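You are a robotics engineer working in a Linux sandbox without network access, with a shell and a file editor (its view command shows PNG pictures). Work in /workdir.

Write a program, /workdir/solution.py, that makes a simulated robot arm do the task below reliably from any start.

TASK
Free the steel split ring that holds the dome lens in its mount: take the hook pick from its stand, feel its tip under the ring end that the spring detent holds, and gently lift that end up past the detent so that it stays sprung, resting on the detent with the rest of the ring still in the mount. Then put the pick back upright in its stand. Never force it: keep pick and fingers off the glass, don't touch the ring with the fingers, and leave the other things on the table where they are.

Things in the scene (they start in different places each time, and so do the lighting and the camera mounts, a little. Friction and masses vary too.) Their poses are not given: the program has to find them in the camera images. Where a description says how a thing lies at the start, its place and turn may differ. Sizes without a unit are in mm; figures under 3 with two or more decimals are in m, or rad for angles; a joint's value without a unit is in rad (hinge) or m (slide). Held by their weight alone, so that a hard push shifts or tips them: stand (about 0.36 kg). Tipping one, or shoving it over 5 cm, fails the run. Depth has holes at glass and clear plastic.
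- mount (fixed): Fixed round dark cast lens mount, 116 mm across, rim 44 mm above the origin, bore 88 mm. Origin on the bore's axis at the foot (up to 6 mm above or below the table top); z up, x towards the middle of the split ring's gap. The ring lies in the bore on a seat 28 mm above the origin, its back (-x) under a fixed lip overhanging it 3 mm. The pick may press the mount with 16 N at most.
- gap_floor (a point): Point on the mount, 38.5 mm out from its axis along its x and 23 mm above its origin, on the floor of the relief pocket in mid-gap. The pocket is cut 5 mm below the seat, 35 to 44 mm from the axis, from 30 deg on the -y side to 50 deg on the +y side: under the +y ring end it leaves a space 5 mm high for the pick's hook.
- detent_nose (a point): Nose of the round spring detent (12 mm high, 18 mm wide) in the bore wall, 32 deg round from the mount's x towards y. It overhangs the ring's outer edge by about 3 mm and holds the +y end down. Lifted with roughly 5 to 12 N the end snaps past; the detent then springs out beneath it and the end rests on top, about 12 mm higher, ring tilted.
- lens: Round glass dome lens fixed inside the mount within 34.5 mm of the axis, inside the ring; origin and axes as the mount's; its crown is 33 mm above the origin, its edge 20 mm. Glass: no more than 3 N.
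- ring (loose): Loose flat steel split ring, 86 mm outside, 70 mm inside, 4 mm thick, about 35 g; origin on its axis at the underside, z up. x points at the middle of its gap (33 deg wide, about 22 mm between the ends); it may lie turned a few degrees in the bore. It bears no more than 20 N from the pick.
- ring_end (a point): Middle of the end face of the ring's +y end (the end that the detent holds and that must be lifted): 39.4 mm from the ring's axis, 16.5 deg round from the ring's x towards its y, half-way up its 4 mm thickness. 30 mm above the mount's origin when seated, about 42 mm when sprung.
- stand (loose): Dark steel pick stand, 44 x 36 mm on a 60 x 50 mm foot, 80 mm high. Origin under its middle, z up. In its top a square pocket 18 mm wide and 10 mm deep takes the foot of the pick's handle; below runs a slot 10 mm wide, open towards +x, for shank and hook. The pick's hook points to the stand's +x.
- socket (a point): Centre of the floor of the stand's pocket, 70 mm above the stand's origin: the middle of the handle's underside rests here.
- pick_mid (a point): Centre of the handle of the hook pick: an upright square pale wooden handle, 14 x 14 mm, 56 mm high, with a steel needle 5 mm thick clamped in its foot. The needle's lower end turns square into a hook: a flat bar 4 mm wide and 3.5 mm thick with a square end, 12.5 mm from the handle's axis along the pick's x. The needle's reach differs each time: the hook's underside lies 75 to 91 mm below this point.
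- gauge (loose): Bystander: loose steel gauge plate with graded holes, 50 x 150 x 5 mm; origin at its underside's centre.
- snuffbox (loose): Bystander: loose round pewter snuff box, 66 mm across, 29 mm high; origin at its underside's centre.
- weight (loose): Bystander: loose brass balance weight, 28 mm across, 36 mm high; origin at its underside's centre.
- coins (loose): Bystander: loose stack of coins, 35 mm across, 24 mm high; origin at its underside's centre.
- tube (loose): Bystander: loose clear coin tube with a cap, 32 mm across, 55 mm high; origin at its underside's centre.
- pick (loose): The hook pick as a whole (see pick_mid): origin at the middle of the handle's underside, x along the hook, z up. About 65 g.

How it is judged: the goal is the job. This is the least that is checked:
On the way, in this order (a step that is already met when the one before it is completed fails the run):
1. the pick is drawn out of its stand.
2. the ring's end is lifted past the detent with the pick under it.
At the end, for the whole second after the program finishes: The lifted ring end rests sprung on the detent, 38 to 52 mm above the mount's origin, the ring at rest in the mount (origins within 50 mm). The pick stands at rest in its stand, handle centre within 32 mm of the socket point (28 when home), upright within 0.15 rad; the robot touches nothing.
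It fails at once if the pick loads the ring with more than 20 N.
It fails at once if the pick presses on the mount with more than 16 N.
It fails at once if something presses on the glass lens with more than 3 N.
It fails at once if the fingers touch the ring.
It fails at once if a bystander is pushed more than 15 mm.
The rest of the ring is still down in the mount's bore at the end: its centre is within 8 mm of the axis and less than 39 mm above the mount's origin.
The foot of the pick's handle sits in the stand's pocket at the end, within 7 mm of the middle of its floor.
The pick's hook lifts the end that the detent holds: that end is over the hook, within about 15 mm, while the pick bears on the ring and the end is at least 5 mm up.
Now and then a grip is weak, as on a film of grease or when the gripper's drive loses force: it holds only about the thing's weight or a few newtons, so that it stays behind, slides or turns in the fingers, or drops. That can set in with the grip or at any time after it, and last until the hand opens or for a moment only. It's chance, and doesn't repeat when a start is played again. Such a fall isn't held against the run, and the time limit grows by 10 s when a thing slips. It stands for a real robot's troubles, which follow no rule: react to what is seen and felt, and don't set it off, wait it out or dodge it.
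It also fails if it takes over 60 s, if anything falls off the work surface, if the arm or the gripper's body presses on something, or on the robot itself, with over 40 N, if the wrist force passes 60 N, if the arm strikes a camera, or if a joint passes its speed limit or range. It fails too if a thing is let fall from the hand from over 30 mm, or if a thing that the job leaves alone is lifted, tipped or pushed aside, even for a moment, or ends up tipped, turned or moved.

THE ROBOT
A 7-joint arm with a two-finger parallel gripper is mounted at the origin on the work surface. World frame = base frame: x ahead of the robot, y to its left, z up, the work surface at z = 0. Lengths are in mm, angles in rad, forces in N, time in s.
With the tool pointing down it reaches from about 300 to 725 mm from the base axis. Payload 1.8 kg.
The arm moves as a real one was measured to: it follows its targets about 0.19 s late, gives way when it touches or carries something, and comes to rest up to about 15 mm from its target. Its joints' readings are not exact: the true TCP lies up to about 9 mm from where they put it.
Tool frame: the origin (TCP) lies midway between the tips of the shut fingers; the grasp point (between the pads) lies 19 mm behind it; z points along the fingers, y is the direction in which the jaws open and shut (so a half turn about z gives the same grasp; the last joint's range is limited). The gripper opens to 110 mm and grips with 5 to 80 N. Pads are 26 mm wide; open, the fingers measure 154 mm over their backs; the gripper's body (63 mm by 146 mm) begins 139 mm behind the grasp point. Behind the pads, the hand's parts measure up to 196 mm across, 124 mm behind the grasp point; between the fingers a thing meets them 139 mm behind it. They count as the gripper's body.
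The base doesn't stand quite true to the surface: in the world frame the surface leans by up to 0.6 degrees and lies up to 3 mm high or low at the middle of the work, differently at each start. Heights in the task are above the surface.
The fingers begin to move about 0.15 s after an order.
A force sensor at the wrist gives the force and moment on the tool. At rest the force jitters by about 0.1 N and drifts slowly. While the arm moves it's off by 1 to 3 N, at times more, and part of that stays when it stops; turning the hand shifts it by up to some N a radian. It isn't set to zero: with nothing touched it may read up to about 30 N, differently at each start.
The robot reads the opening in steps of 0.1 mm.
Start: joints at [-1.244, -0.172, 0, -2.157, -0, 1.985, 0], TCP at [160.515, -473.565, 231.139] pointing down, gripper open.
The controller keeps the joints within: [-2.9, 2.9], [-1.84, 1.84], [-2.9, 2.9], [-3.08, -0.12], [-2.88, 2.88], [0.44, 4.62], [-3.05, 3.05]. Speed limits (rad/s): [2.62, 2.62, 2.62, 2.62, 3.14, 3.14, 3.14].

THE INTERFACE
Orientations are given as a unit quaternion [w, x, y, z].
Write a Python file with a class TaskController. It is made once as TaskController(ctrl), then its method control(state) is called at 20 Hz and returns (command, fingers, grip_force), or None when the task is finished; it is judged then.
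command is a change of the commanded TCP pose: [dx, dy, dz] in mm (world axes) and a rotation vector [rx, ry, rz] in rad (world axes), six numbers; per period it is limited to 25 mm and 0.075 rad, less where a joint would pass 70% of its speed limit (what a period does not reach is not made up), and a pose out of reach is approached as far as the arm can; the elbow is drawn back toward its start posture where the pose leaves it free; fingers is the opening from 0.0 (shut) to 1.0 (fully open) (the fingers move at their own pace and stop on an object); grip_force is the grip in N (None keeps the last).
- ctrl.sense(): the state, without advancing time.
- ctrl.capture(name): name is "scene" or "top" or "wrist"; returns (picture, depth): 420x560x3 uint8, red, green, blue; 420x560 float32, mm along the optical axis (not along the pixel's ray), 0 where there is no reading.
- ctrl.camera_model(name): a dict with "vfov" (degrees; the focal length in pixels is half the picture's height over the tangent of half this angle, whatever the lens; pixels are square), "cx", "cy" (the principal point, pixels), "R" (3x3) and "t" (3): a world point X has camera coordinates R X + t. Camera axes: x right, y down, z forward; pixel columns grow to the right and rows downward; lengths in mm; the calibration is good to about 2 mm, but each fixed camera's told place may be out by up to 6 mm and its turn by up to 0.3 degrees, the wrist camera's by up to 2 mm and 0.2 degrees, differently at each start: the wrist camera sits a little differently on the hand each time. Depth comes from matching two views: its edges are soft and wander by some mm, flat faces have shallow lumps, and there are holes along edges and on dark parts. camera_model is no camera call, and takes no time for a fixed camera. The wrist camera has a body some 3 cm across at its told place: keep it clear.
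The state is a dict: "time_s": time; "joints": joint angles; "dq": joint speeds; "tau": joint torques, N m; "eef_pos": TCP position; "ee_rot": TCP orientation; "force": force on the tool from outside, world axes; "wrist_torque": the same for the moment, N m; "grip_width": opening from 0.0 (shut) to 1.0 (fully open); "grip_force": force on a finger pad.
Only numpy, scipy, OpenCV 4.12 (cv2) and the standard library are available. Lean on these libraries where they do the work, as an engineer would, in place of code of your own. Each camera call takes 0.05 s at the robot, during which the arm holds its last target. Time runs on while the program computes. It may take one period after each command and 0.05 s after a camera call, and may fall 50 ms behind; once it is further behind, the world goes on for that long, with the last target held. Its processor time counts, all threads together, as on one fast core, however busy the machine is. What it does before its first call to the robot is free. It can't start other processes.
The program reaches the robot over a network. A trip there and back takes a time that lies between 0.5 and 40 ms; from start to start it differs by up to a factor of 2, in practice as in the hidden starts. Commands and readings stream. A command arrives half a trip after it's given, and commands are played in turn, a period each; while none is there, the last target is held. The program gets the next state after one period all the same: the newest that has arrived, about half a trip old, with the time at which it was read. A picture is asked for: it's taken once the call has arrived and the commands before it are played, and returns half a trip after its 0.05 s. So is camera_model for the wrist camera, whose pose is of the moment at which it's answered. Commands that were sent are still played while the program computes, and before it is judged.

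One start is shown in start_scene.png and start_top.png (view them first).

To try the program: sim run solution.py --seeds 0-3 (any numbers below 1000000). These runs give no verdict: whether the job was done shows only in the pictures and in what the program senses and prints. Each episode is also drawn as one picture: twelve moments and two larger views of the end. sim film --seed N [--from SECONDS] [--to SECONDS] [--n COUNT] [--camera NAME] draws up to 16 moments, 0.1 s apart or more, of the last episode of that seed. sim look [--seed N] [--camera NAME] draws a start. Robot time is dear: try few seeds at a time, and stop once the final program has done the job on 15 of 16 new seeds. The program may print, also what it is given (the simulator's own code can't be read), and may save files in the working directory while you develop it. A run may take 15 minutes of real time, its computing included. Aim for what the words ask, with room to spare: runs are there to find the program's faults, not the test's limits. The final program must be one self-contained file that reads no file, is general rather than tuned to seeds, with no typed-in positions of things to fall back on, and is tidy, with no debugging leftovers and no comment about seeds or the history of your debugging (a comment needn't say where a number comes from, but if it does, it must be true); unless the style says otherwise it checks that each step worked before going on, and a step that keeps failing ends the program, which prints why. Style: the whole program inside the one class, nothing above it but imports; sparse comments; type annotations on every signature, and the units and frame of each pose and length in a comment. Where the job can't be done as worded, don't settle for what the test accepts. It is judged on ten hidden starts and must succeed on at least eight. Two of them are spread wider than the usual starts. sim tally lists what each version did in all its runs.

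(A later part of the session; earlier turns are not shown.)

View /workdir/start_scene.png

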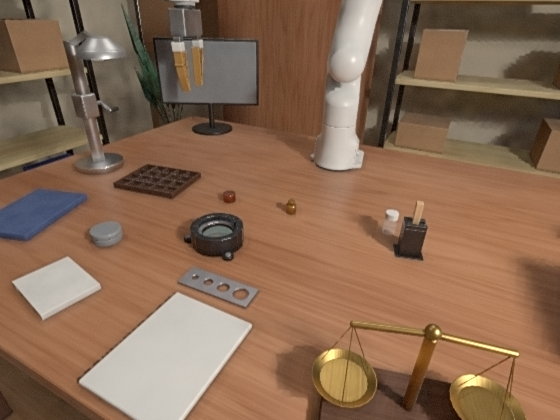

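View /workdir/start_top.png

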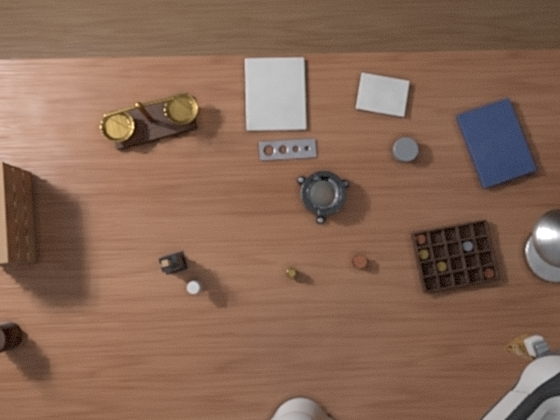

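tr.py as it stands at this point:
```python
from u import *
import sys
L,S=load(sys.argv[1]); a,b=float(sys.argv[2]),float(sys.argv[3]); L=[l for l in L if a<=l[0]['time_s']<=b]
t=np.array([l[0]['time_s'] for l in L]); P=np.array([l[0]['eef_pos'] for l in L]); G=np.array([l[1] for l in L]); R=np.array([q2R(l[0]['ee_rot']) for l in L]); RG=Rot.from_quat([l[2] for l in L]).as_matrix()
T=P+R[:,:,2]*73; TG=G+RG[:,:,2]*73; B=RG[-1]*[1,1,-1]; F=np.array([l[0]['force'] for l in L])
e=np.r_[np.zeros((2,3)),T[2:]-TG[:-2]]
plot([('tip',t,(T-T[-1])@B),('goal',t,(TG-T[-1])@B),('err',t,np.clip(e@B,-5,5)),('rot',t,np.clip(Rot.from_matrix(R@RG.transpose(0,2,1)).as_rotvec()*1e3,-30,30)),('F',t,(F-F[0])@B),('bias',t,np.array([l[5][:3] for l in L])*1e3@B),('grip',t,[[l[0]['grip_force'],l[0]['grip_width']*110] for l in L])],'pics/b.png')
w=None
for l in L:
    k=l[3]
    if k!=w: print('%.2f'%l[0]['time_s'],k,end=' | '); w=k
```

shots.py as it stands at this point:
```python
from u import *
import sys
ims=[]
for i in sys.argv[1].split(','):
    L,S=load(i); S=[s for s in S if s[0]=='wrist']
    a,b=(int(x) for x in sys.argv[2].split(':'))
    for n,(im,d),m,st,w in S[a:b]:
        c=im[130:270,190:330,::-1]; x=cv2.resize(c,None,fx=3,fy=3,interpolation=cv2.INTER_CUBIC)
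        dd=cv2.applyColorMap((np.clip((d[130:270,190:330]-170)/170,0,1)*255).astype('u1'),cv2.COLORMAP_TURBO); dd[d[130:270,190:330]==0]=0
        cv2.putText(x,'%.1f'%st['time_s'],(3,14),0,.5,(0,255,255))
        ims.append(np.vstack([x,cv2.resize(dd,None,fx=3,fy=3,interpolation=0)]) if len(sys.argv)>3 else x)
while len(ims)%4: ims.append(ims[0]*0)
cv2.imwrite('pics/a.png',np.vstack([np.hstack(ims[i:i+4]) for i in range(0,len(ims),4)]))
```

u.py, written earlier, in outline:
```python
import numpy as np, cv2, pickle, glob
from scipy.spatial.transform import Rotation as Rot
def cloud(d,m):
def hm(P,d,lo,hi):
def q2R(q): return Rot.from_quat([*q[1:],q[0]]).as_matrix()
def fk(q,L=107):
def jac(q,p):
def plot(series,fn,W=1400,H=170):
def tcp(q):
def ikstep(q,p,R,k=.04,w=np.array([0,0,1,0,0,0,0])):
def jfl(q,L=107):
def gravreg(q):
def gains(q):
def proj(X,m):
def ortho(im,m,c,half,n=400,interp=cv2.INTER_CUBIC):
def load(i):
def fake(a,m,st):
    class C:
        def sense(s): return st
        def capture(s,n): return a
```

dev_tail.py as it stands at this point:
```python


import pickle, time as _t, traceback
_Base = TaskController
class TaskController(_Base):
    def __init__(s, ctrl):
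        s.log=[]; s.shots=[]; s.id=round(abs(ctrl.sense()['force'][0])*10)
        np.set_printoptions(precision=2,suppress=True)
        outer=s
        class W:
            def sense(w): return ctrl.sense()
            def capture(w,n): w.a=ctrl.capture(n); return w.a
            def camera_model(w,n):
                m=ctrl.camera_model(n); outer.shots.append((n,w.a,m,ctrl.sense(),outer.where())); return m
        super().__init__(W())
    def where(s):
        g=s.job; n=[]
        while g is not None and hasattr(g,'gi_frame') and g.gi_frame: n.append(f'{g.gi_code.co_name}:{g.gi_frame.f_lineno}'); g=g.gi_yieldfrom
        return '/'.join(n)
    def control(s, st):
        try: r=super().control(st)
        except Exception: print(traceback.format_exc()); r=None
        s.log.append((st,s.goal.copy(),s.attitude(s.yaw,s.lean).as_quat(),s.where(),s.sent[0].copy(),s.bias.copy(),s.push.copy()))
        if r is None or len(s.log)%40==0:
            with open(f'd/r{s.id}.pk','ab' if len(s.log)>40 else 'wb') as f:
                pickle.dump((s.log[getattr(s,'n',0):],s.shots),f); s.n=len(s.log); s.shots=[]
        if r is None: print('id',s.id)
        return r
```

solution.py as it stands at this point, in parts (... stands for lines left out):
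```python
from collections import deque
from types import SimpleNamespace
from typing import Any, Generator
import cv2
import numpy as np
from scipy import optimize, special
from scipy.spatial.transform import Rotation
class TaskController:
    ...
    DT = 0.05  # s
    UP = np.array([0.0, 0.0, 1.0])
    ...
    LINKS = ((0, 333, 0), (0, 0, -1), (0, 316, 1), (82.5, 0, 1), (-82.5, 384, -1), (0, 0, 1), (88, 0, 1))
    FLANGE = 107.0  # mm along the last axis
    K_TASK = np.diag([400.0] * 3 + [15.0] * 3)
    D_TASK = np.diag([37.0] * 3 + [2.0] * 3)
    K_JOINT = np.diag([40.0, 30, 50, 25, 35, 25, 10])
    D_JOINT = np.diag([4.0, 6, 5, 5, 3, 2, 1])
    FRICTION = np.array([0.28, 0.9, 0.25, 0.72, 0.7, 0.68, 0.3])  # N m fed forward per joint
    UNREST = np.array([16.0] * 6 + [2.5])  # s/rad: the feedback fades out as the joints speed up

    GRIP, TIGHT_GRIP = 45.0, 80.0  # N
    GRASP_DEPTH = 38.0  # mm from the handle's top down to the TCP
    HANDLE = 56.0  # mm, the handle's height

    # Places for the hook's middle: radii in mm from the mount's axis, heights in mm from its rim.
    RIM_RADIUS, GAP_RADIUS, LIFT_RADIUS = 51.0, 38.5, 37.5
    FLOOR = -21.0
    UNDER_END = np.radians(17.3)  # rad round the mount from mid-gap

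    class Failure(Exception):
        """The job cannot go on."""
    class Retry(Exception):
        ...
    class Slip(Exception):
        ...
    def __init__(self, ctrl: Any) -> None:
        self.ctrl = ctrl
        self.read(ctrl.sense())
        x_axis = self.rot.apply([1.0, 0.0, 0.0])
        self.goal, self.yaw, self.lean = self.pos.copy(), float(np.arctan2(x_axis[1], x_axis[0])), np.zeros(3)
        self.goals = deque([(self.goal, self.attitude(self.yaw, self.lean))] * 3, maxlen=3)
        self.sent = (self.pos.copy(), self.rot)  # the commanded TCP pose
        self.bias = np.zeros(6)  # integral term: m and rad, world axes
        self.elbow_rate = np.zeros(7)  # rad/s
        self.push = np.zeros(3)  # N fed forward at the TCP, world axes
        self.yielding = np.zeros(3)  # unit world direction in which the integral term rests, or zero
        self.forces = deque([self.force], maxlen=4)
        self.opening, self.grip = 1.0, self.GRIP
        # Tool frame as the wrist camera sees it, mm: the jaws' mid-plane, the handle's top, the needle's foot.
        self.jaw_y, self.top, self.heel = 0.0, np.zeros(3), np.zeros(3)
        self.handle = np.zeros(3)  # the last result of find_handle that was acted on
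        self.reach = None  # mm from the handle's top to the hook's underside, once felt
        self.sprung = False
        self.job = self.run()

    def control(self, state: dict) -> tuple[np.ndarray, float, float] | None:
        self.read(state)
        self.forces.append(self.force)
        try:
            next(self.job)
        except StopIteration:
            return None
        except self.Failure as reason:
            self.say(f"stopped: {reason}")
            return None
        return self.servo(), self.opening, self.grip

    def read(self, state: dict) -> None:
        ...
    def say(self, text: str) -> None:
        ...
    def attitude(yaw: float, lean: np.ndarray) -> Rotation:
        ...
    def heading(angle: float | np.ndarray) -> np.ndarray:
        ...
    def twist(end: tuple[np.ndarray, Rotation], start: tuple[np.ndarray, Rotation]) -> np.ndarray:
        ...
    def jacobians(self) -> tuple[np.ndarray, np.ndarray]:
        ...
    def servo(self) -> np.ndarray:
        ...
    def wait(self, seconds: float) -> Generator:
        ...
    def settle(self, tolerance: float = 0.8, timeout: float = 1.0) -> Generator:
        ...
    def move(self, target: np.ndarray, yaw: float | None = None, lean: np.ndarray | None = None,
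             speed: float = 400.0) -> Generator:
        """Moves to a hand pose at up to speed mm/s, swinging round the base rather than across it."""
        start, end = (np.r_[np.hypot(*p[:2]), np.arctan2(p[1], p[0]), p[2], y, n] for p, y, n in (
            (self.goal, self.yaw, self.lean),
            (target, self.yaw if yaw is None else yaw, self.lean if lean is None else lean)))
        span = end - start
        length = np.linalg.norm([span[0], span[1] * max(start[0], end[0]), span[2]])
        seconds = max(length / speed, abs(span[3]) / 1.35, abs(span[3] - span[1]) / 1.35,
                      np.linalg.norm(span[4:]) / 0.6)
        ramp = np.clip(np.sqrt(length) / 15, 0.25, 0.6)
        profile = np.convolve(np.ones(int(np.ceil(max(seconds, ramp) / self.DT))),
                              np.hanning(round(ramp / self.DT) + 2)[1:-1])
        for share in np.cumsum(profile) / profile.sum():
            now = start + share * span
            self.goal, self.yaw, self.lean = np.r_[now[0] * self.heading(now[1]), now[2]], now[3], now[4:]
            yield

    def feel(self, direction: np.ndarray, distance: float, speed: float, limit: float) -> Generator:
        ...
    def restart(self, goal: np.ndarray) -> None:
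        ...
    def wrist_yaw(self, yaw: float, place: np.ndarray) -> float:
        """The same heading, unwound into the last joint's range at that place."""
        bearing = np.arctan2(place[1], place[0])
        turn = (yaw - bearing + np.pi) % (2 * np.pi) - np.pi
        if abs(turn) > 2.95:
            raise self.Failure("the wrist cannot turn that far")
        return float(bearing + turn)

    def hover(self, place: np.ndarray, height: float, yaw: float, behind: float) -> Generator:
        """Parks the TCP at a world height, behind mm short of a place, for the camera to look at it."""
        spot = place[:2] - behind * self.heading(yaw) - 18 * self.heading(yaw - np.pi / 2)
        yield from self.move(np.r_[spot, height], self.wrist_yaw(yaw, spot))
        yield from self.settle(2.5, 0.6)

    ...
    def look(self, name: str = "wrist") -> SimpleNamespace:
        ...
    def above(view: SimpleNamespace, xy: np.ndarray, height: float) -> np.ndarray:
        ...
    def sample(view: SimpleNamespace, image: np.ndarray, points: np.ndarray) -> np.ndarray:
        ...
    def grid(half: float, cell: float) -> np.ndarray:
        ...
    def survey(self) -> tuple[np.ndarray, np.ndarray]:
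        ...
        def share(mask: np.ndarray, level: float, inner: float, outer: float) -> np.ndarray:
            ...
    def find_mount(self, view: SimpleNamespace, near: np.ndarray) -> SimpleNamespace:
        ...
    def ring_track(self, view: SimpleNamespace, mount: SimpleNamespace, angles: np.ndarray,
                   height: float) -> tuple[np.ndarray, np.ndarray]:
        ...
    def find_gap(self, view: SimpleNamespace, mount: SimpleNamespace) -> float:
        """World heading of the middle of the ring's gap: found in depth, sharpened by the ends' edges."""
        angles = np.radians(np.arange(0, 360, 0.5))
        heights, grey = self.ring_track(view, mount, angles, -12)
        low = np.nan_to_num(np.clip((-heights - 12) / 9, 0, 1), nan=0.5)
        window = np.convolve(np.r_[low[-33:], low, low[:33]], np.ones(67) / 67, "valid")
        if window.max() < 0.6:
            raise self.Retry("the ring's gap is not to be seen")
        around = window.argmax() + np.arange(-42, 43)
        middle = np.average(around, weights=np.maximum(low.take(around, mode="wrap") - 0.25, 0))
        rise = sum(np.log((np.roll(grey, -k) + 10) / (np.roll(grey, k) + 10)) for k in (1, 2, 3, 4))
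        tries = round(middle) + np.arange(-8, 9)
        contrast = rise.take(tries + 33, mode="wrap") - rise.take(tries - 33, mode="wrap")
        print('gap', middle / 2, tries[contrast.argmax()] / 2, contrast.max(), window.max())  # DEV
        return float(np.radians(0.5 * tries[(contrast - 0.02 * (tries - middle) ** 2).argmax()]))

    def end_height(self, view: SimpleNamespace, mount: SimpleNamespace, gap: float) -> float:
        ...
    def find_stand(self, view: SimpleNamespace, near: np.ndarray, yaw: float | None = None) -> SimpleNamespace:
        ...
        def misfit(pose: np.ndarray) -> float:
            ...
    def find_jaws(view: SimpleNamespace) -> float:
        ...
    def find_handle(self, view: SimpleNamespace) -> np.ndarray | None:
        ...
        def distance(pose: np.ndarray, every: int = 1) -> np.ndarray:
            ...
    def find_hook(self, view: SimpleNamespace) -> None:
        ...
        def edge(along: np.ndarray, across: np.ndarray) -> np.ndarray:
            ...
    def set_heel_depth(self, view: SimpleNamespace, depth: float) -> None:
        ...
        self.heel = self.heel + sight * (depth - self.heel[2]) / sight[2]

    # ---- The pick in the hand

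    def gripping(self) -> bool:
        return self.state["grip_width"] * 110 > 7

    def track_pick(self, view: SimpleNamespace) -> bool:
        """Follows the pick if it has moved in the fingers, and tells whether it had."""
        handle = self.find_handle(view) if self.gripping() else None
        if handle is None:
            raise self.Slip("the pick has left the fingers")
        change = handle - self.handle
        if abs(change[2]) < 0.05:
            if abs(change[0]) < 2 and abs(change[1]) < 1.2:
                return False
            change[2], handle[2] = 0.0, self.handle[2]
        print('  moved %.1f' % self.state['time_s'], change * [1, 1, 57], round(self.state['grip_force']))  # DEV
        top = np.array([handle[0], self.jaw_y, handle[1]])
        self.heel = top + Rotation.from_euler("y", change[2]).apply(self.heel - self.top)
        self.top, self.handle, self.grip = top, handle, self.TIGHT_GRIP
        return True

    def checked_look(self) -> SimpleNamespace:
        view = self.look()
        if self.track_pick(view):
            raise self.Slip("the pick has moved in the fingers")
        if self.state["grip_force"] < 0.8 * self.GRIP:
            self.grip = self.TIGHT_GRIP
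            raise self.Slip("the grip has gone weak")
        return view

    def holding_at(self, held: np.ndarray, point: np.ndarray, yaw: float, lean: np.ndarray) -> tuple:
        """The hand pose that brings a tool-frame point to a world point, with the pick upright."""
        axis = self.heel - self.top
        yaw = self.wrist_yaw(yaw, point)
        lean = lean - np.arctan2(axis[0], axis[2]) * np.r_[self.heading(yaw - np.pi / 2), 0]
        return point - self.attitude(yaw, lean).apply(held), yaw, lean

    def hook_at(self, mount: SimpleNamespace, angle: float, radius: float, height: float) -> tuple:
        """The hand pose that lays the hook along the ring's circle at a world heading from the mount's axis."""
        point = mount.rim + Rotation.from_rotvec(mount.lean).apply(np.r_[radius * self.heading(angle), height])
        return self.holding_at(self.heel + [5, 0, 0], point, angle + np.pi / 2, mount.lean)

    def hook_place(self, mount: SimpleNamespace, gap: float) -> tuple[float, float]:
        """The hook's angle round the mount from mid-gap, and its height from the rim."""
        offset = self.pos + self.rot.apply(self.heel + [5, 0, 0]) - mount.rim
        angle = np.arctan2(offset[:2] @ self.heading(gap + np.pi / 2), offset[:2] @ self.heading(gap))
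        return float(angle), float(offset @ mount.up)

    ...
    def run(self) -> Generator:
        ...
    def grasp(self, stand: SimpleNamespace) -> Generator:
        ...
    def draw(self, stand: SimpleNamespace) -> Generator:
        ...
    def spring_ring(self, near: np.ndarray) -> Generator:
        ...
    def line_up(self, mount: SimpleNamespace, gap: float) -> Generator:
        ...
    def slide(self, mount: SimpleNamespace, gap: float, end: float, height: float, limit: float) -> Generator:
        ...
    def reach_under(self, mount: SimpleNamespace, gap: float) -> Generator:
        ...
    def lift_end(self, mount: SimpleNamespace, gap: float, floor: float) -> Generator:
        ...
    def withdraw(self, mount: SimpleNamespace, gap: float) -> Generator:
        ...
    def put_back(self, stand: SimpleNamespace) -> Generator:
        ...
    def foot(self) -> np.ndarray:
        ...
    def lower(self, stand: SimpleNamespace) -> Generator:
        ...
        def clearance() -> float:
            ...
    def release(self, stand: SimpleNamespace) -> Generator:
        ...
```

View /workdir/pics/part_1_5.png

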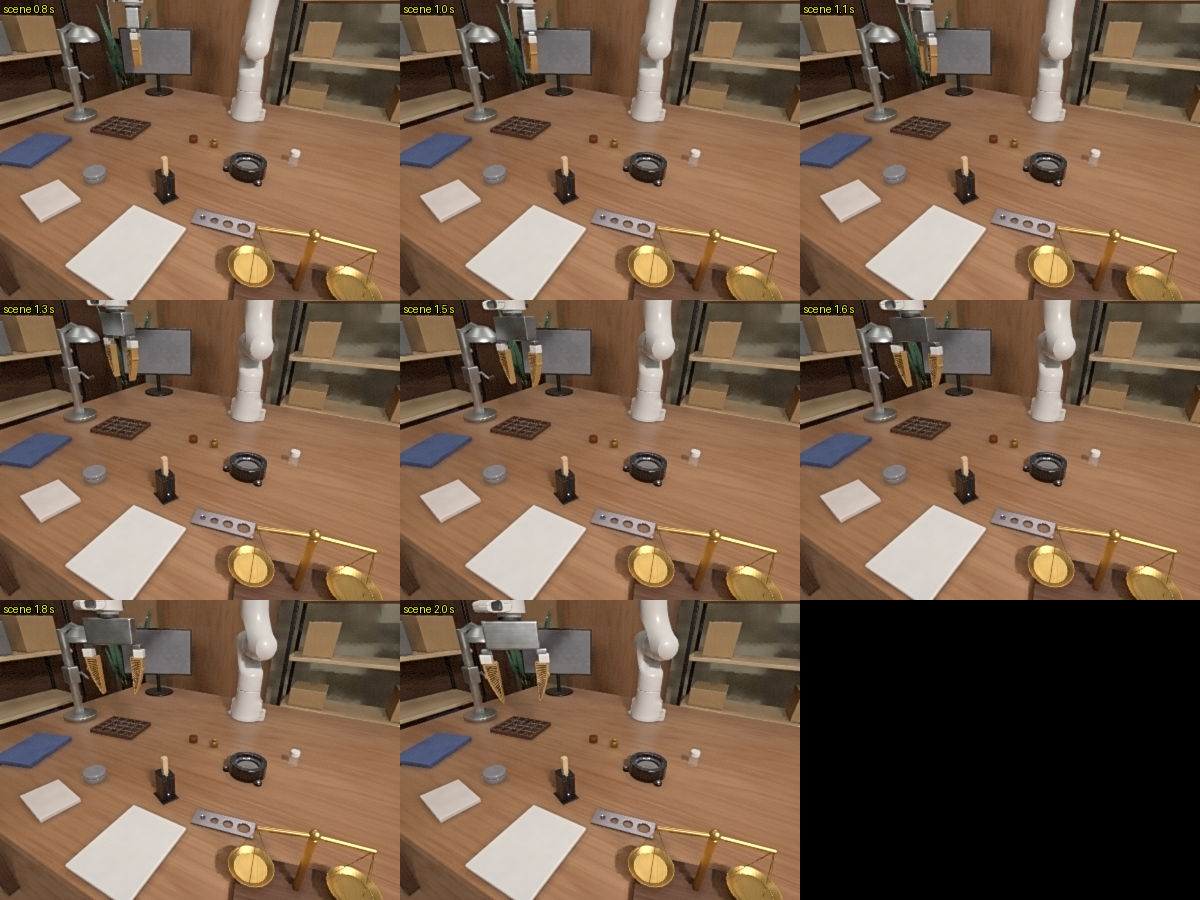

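```bash
cd /workdir; python3 - <<'E'
s=open('/workdir/solution.py').read()
def rep(x,y):
    global s
    assert x in s,x; s=s.replace(x,y)
rep('''             speed: float = 400.0) -> Generator:
        """Moves to a hand pose at up to speed mm/s, swinging round the base rather than across it."""
''','''             speed: float = 400.0, tuck: float = 0.0) -> Generator:
        """Moves to a hand pose at about speed mm/s, swinging round the base, drawn in by tuck mm half-way."""
''')
rep('''            now = start + share * span
''','''            now = start + share * span
            now[0] -= tuck * np.sin(np.pi * share)
''')
rep('''yaw: float, behind: float) -> Generator:''','''yaw: float, behind: float, tuck: float = 0.0) -> Generator:''')
rep('''self.wrist_yaw(yaw, spot))''','''self.wrist_yaw(yaw, spot), tuck=tuck)''')
rep("    GRIP, TIGHT_GRIP = 45.0, 80.0  # N\n","    SWING_RADIUS = 410.0  # mm from the base axis: the long first swing keeps inside the table's furnishings\n\n    GRIP = 45.0  # N\n    OPEN, AJAR = 0.55, 0.19  # shares of the full opening\n")
rep("        self.opening, self.grip = 1.0, self.GRIP\n","        self.opening = 1.0\n")
rep("self.opening, self.grip\n","self.opening, self.GRIP\n")
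rep("        self.sprung = False\n","        self.slipped = False  # whether the grip has failed since the fingers last closed\n        self.sprung = False\n")
rep("window.max() < 0.6","window.max() < 0.45")
a=s.index('    def track_pick(');b=s.index('    def holding_at(')
s=s[:a]+'''    def track_pick(self, view: SimpleNamespace) -> bool:
        """Notes a failing grip, follows the pick if it has moved in the fingers, and tells whether it had."""
        if not self.gripping():
            raise self.Slip("the pick has left the fingers")
        handle = self.find_handle(view)
        self.slipped |= handle is None or self.state["grip_force"] < 0.8 * self.GRIP
        if handle is None:
            return False
        change = handle - self.handle
        if abs(change[2]) < 0.05:
            if abs(change[0]) < 2 and abs(change[1]) < 1.2:
                return False
            change[2], handle[2] = 0.0, self.handle[2]
        print('  moved %.1f' % self.state['time_s'], change * [1, 1, 57], round(self.state['grip_force']))  # DEV
        top = np.array([handle[0], self.jaw_y, handle[1]])
        self.heel = top + Rotation.from_euler("y", change[2]).apply(self.heel - self.top)
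        self.top, self.handle, self.slipped = top, handle, True
        return True

    def checked_look(self) -> SimpleNamespace:
        view = self.look()
        if self.track_pick(view):
            raise self.Slip("the pick has moved in the fingers")
        if self.slipped:
            raise self.Slip("the grip has gone weak")
        return view

    def foot(self) -> np.ndarray:
        """The middle of the handle's underside, tool frame."""
        return self.top + self.HANDLE * (self.heel - self.top) / np.linalg.norm(self.heel - self.top)

'''+s[b:]
a=s.index('    def hook_place(')
s=s[:a]+'''    def hook_place(self, mount: SimpleNamespace, gap: float) -> SimpleNamespace:
        """The hook's angle round the mount from mid-gap, its radius from the axis and its height from the rim."""
        offset = self.pos + self.rot.apply(self.heel + [5, 0, 0]) - mount.rim
        x, y = offset[:2] @ self.heading(gap), offset[:2] @ self.heading(gap + np.pi / 2)
        return SimpleNamespace(angle=np.arctan2(y, x), radius=np.hypot(x, y), height=offset @ mount.up)

    # ---- The job

    def run(self) -> Generator:
        mount_xy, stand_xy = self.survey()
        tuck = max(0.0, (np.hypot(*self.pos[:2]) + np.hypot(*stand_xy)) / 2 - self.SWING_RADIUS)
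        yield from self.hover(stand_xy, 175, np.arctan2(stand_xy[1], stand_xy[0]) + np.pi / 2, 50, tuck)
        stand = self.find_stand(self.look(), stand_xy)
        for _ in range(4):
            stand = yield from self.grasp(stand)
            try:
                yield from self.draw(stand)
                if not self.sprung:
                    yield from self.spring_ring(mount_xy)
            except self.Slip as reason:
                self.say(str(reason))
            try:
                yield from self.put_back(stand)
            except self.Slip as reason:
                self.say(str(reason))
            stand = yield from self.release(stand)
            if self.sprung and stand.handle is not None and abs(stand.handle[2] - stand.top[2] - 46) < 3:
                self.say("done: the ring is sprung and the pick is home")
                return
        raise self.Failure("the pick keeps slipping")

    def grasp(self, stand: SimpleNamespace) -> Generator:
        """Takes the pick by its handle; returns the stand as last seen."""
        for _ in range(3):
            if stand.handle is None:
                raise self.Failure("the pick does not stand in its stand, and cannot be taken from where it lies")
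            self.opening = self.OPEN
            yield from self.move(stand.handle + 15 * stand.up, self.wrist_yaw(stand.yaw, stand.top), stand.lean)
            yield from self.settle(2.0, 0.5)
            view = self.look()
            stand, self.jaw_y = self.find_stand(view, stand.top, stand.yaw), self.find_jaws(view)
            if stand.handle is None:
                continue
            yaw = self.wrist_yaw(stand.yaw, stand.top)
            self.top = np.array([0, self.jaw_y, -self.GRASP_DEPTH])
            yield from self.move(stand.handle - self.attitude(yaw, stand.lean).apply(self.top), yaw, stand.lean, 120)
            yield from self.settle(1.0)
            self.opening, self.slipped = 0.0, False
            yield from self.wait(0.5)
            handle = self.find_handle(self.look()) if self.gripping() else None
            if handle is not None:
                self.handle, self.top = handle, np.array([handle[0], self.jaw_y, handle[1]])
                self.heel = self.top + Rotation.from_euler("y", handle[2]).apply([0, 0, self.reach or self.MEAN_REACH])
                return stand
            self.say("the fingers missed the handle")
            stand = yield from self.release(stand)
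        raise self.Failure("the handle cannot be grasped")

    def draw(self, stand: SimpleNamespace) -> Generator:
        for lift in (20, 80):
            yield from self.move(self.goal + lift * stand.up, speed=130)
            yield from self.wait(0.15)
            self.checked_look()

    def spring_ring(self, near: np.ndarray) -> Generator:
        clear = self.goal[2]  # world z of the TCP at which the hook clears the stand
        for _ in range(4):
            yield from self.hover(near, clear, self.yaw, 75)
            view = self.checked_look()
            self.find_hook(view)
            try:
                mount = self.find_mount(view, near)
                near, gap = mount.rim, self.find_gap(view, mount)
            except self.Retry as reason:
                self.say(str(reason))
                continue
            try:
                mount = yield from self.line_up(mount, gap)
                floor = yield from self.reach_under(mount, gap)
                yield from self.lift_end(mount, gap, floor)
            except (self.Retry, self.Slip) as reason:
                self.say(str(reason))
            yield from self.withdraw(mount, gap)
            if self.sprung:
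                return
            self.say("the ring's end is still down")
            yield from self.move(np.r_[self.goal[:2], clear])
        raise self.Failure("the ring's end cannot be lifted")

    def line_up(self, mount: SimpleNamespace, gap: float) -> Generator:
        """Gauges the needle's reach by touching the rim and brings the hook over the gap; returns the mount anew."""
        yield from self.move(*self.hook_at(mount, gap, self.RIM_RADIUS, 20))
        yield from self.move(*self.hook_at(mount, gap, self.RIM_RADIUS, 9 if self.reach is None else 5))
        yield from self.settle(1.5, 0.5)
        touched = yield from self.feel(-mount.up, 20, 11, 1.2)
        yield from self.wait(0.15)
        view = self.checked_look()
        mount = self.find_mount(view, mount.rim)
        height = self.hook_place(mount, gap).height
        print('touch', height, self.heel, mount.rim)  # DEV
        if not touched or height > 7:
            raise self.Retry("the hook did not find the rim")
        self.set_heel_depth(view, self.heel[2] + height)
        self.reach = float(np.linalg.norm(self.heel - self.top))
        yield from self.move(self.goal + 4 * mount.up)
        yield from self.move(*self.hook_at(mount, gap, self.GAP_RADIUS, 3))
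        yield from self.settle()
        return mount

    def slide(self, mount: SimpleNamespace, gap: float, end: float, height: float, limit: float) -> Generator:
        """Runs the hook round the mount to end rad from mid-gap, backing off if resisted by limit N."""
        def steer(angle: float) -> None:
            radius = np.interp(angle, [0, self.UNDER_END], [self.GAP_RADIUS, self.LIFT_RADIUS])
            self.goal, self.yaw, self.lean = self.hook_at(mount, gap + angle, radius, height)

        start, zero = self.hook_place(mount, gap).angle, np.mean(self.forces, 0)
        back = np.sign(start - end)
        for angle in np.r_[np.linspace(start, end, 2 + int(abs(end - start) / 0.012)), [end] * 5]:
            steer(angle)
            yield
            if back * (self.force - zero)[:2] @ self.heading(gap + angle + np.pi / 2) > limit:
                steer(self.hook_place(mount, gap).angle + 0.03 * back)
                yield from self.wait(0.3)
                return

    def reach_under(self, mount: SimpleNamespace, gap: float) -> Generator:
        """Feels down to the pocket's floor and along it under the ring's end; returns the floor's height."""
        touched = yield from self.feel(-mount.up, self.hook_place(mount, gap).height - self.FLOOR + 3.5, 12, 1.2)
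        yield from self.wait(0.15)
        self.checked_look()
        floor = self.hook_place(mount, gap).height
        print('floor', floor)  # DEV
        if not touched or abs(floor - self.FLOOR) > 2:
            raise self.Retry("the hook did not land on the pocket's floor")
        self.yielding = mount.up
        yield from self.slide(mount, gap, self.UNDER_END, floor, 2.5)
        self.checked_look()
        print('under', np.degrees(self.hook_place(mount, gap).angle), self.hook_place(mount, gap))  # DEV
        if self.hook_place(mount, gap).angle < 0.65 * self.UNDER_END:
            raise self.Retry("the hook did not get under the ring's end")
        return floor

    def lift_end(self, mount: SimpleNamespace, gap: float, floor: float) -> Generator:
        """Pulls up with a slowly growing force until the end gives, then carries it clear of the detent."""
        start, zero, pull, rise = self.goal.copy(), np.mean(self.forces, 0), 0.0, 0.0
        deadline = self.state["time_s"] + 6
        while rise < 7:
            if -(self.force - zero) @ mount.up > 15 or pull > 17 or self.state["time_s"] > deadline:
                raise self.Retry("the ring's end does not give")
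            last, rise = rise, self.hook_place(mount, gap).height - floor
            pull += 0.3 * np.clip(1 - (rise - last) / 0.7, -2, 1)
            self.goal, self.push = start + (rise + 1) * mount.up, pull * mount.up
            yield
        self.push, self.yielding = np.zeros(3), np.zeros(3)
        self.restart(start + 12 * mount.up)
        yield from self.wait(0.3)
        yield from self.feel(mount.up, 4.5, 12, 4)
        print('top', pull, self.hook_place(mount, gap).height - floor)  # DEV

    def regrip(self, mount: SimpleNamespace, gap: float) -> Generator:
        """Stands the pick on its hook, on the rim or the pocket's floor, and closes the fingers afresh."""
        self.say("taking a fresh grip")
        hook = self.hook_place(mount, gap)
        drop = hook.height - (0 if hook.radius > 44 else self.FLOOR)
        regain = self.top[2] + self.GRASP_DEPTH
        yield from self.feel(-mount.up, max(drop, 0) + max(regain, 0) + 1, 12, 2.0)
        self.opening = self.AJAR
        yield from self.wait(0.15)
        self.opening = 0.0
        yield from self.wait(0.4)
        self.track_pick(self.look())
        self.slipped = False

    def withdraw(self, mount: SimpleNamespace, gap: float) -> Generator:
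        """Takes the hook out by way of the gap, and looks whether the end rests on the detent."""
        self.push, self.yielding = np.zeros(3), np.zeros(3)
        self.restart(self.goal + mount.up * ((self.pos - self.goal) @ mount.up))
        caught = False
        for _ in range(6):
            view = self.look()
            self.sprung = self.end_height(view, mount, gap) > -6
            self.track_pick(view)
            hook = self.hook_place(mount, gap)
            if hook.height > 10 and not caught:
                print('end', self.end_height(view, mount, gap))  # DEV
                return
            if self.slipped:
                yield from self.regrip(mount, gap)
                hook = self.hook_place(mount, gap)
            if hook.radius < 44 and hook.height < 0 and (caught or abs(hook.angle) > 0.06):
                height = self.FLOOR + (9 if self.sprung else 1)
                yield from self.move(*self.hook_at(mount, gap + hook.angle, self.LIFT_RADIUS, height))
                yield from self.slide(mount, gap, 0.0, height, 4)
                caught = False
            else:
                caught = yield from self.feel(mount.up, 18 - hook.height, 45, 3.5)
        raise self.Failure("the hook is caught in the mount")

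    def put_back(self, stand: SimpleNamespace) -> Generator:
        """Seats the pick in its stand, without letting go."""
        self.track_pick(self.look())
        heel = self.pos + self.rot.apply(self.heel) - stand.top
        if np.hypot(*heel[:2]) < 8 and (yield from self.lower(stand)):
            return
        for _ in range(3):
            clear = stand.top[2] + 22 + self.heel[2]  # world z of the TCP
            if self.goal[2] < clear - 10:
                yield from self.move(np.r_[self.goal[:2], clear])
            yield from self.hover(stand.top, clear, stand.yaw, 50)
            view = self.look()
            self.track_pick(view)
            self.find_hook(view)
            stand = self.find_stand(view, stand.top, stand.yaw)
            entry = stand.top + 12 * stand.up + 2.5 * np.r_[self.heading(stand.yaw), 0]  # off the slot's closed end
            yield from self.move(*self.holding_at(self.heel, entry, stand.yaw, stand.lean))
            yield from self.settle(1.0, 0.7)
            if (yield from self.lower(stand)):
                return
            self.say("the pick did not go into its pocket")
        raise self.Failure("the pick cannot be seated in its stand")

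    def lower(self, stand: SimpleNamespace) -> Generator:
        """Lowers the needle down the slot and the foot into the pocket; tells whether the pick is seated."""
        def clearance() -> float:
            return float((self.pos + self.rot.apply(self.foot()) - stand.top) @ stand.up)

        if clearance() > 8 and (yield from self.feel(-stand.up, clearance() - 5, 45, 3.5)) and clearance() > 3:
            return False
        for nudge in ((0, 0), (1.5, 0), (0, 1.5), (0, -1.5), (-1.5, 0)):  # mm along the stand's x and y
            yield from self.wait(0.1)
            view = self.look()
            self.track_pick(view)
            if clearance() > -3:
                stand = self.find_stand(view, stand.top, stand.yaw)
                spot = stand.top + Rotation.from_euler("z", stand.yaw).apply([*nudge, 3])
                yield from self.move(*self.holding_at(self.foot(), spot, stand.yaw, stand.lean))
                yield from self.settle(0.7, 0.6)
            yield from self.feel(-stand.up, max(clearance() + 13, 3), 15, 1.8)
            self.track_pick(self.look())
            print('seat', clearance() + 10)  # DEV
            if clearance() < -6.5:
                return True
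        return False

    def release(self, stand: SimpleNamespace) -> Generator:
        """Opens the fingers and looks at the stand from above; returns it as seen."""
        self.opening = self.OPEN
        yield from self.wait(0.4)
        clear = max(self.goal[2], stand.top[2] + 68)  # world z of the TCP
        yield from self.move(np.r_[self.goal[:2], clear], speed=150)
        if np.linalg.norm(self.goal[:2] - stand.top[:2]) > 15:
            yield from self.hover(stand.top, clear + 15, stand.yaw, 50)
        yield from self.wait(0.15)
        return self.find_stand(self.look(), stand.top, stand.yaw)
'''
rep("    HANDLE = 56.0  # mm, the handle's height\n","    HANDLE = 56.0  # mm, the handle's height\n    MEAN_REACH = 111.0  # mm from the handle's top to the hook's underside, give or take 8\n")
s='\n'.join(l for l in s.split('\n') if not ('# DEV' in l and "'hook'" in l))
open('/workdir/solution.py','w').write(s)
E
cat > inj_tail.py <<'E'


_Logged = TaskController
class TaskController(_Logged):
    """Test rig: slackens the fingers at a chosen step until the program itself opens them."""
    WHEN = {}
    def control(s, st):
        r = super().control(st)
        if r is None: return r
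        if not hasattr(s,'inj'):
            s.inj=None; s.todo=list(PLAN); s.cnt=0
        w=s.where()
        if s.inj is None and s.todo and s.todo[0][0] in w:
            s.cnt+=1
            if s.cnt>=s.todo[0][1]: s.inj=s.todo.pop(0); s.cnt=0; print('INJECT',s.inj,st['time_s'])
        if s.inj:
            if r[1]>0: s.inj=None
            else: return r[0],0.131,r[2]
        return r
E
cat > goi.sh <<'E'
(cat solution.py dev_tail.py inj_tail.py; echo "PLAN=$2") > devi.py; sim run devi.py --seeds $1 | grep -v drawn
E
sed -i "s/g=s.job; n=\[\]/g=s.job; n=[]; /; s/n=\[\]; $/n=[]/" dev_tail.py
sh goi.sh 5 "[('line_up',48),('lift_end',12)]"
```

```text
seed 5: ran (20.54 s, 0.25 s of it while the program computed)
  peaks (forces smoothed over 0.04 s; joint_speed as a share of its limit): {'wrist_N': 2.88, 'joint_speed': 0.49}
  printed:
    gap 344.7029928722962 348.5 8.186689191566067 0.7832317921652722
    INJECT ('line_up', 48) 13.9083
    15.2 s: the grip has gone weak
    15.2 s: taking a fresh grip
    16.2 s: the pick has left the fingers
    16.3 s: the pick has left the fingers
    19.2 s: stopped: the pick does not stand in its stand, and cannot be taken from where it lies
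    id 26
1 run
```

```bash
cd /workdir; python3 tr.py 26 13 17; python3 shots.py 26 5:9; python3 - <<'E'
from u import *
L,S=load(26)
for l in L:
    if 13.8<l[0]['time_s']<16.4: print('%.2f'%l[0]['time_s'],l[0]['eef_pos'],round(l[0]['grip_width']*110,1),round(l[0]['grip_force'],1),l[3][-30:])
E
sim film --seed 5 --from 14.8 --to 16.4 --n 12 --camera wrist
```

View /workdir/pics/a.png

```text
13.01 run:507/spring_ring:566/line_up:581/move:184 | 13.16 run:507/spring_ring:566/line_up:582/settle:165 | 13.46 run:507/spring_ring:566/line_up:583/feel:195 | 14.96 run:507/spring_ring:566/line_up:584/wait:154 | 15.11 run:507/spring_ring:571/withdraw:676/regrip:654/feel:195 | 15.59 run:507/spring_ring:571/withdraw:676/regrip:656/wait:154 | 15.74 run:507/spring_ring:571/withdraw:676/regrip:658/wait:154 | 16.14 run:514/release:736/wait:154 | 16.68 run:514/release:738/move:184 | 13.81 [522.122 147.202 132.745] 11.7 45.0 _ring:566/line_up:583/feel:195
13.86 [521.962 147.16  132.019] 11.7 45.0 _ring:566/line_up:583/feel:195
13.91 [521.843 147.164 131.309] 11.7 45.0 _ring:566/line_up:583/feel:195
13.96 [521.807 147.197 130.642] 11.7 45.0 _ring:566/line_up:583/feel:195
14.01 [521.872 147.256 130.043] 11.7 45.0 _ring:566/line_up:583/feel:195
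14.06 [521.935 147.314 129.485] 11.7 45.0 _ring:566/line_up:583/feel:195
14.11 [521.953 147.339 128.938] 13.5 6.0 _ring:566/line_up:583/feel:195
14.16 [521.955 147.365 128.416] 14.1 0.2 _ring:566/line_up:583/feel:195
14.21 [522.072 147.368 128.022] 14.3 0.0 _ring:566/line_up:583/feel:195
14.26 [522.239 147.322 127.728] 14.4 0.0 _ring:566/line_up:583/feel:195
14.31 [522.337 147.301 127.426] 14.4 0.0 _ring:566/line_up:583/feel:195
14.36 [522.377 147.292 127.088] 14.4 0.0 _ring:566/line_up:583/feel:195
14.41 [522.355 147.301 126.643] 14.4 0.0 _ring:566/line_up:583/feel:195
14.46 [522.312 147.323 126.135] 14.4 0.0 _ring:566/line_up:583/feel:195
14.51 [522.229 147.331 125.531] 14.4 0.0 _ring:566/line_up:583/feel:195
14.56 [522.188 147.304 124.915] 14.4 0.0 _ring:566/line_up:583/feel:195
14.61 [522.161 147.288 124.305] 14.4 0.0 _ring:566/line_up:583/feel:195
14.66 [522.14  147.282 123.696] 14.4 0.0 _ring:566/line_up:583/feel:195
14.71 [522.138 147.267 123.14 ] 14.4 0.0 _ring:566/line_up:583/feel:195
14.76 [522.137 147.262 122.587] 14.4 0.0 _ring:566/line_up:583/feel:195
14.81 [522.166 147.251 122.07 ] 14.4 0.0 _ring:566/line_up:583/feel:195
14.86 [522.155 147.253 121.543] 14.4 0.0 _ring:566/line_up:583/feel:195
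14.91 [522.173 147.165 121.013] 14.4 0.0 _ring:566/line_up:583/feel:195
14.96 [522.159 147.124 120.456] 14.4 0.0 _ring:566/line_up:584/wait:154
15.01 [522.144 147.144 119.901] 14.4 0.0 _ring:566/line_up:584/wait:154
15.06 [522.071 147.138 119.396] 14.4 0.0 _ring:566/line_up:584/wait:154
15.11 [522.082 147.179 119.424] 14.4 0.0 thdraw:676/regrip:654/feel:195
15.29 [522.708 147.466 120.67 ] 14.4 0.0 thdraw:676/regrip:654/feel:195
15.34 [522.793 147.456 120.848] 14.4 0.0 thdraw:676/regrip:654/feel:195
15.39 [522.709 147.385 120.708] 14.4 0.0 thdraw:676/regrip:654/feel:195
15.44 [522.495 147.237 120.313] 14.4 0.0 thdraw:676/regrip:654/feel:195
15.49 [522.218 147.053 119.772] 14.4 0.0 thdraw:676/regrip:654/feel:195
15.54 [522.048 146.932 119.329] 14.4 0.0 thdraw:676/regrip:654/feel:195
15.59 [522.013 146.912 119.207] 14.4 0.0 thdraw:676/regrip:656/wait:154
15.64 [521.996 146.926 119.199] 14.4 0.0 thdraw:676/regrip:656/wait:154
15.69 [521.982 147.011 119.205] 14.4 0.0 thdraw:676/regrip:656/wait:154
15.74 [521.968 147.082 119.205] 14.4 0.0 thdraw:676/regrip:658/wait:154
15.79 [521.947 147.135 119.208] 17.9 0.0 thdraw:676/regrip:658/wait:154
15.84 [521.939 147.147 119.203] 19.9 0.0 thdraw:676/regrip:658/wait:154
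15.89 [521.943 147.123 119.194] 20.5 0.0 thdraw:676/regrip:658/wait:154
15.94 [521.972 147.043 119.199] 14.0 0.0 thdraw:676/regrip:658/wait:154
15.99 [521.997 146.943 119.186] 4.9 0.0 thdraw:676/regrip:658/wait:154
16.04 [522.01  146.894 119.194] 1.7 0.0 thdraw:676/regrip:658/wait:154
16.09 [522.028 146.864 119.213] 0.6 0.0 thdraw:676/regrip:658/wait:154
16.14 [522.027 146.885 119.21 ] 0.4 0.0 run:514/release:736/wait:154
16.32 [522.004 146.934 119.199] 0.4 0.0 run:514/release:736/wait:154
16.38 [521.989 146.949 119.191] 0.4 0.0 run:514/release:736/wait:154
picture: /workdir/pics/part_2_5.png
```

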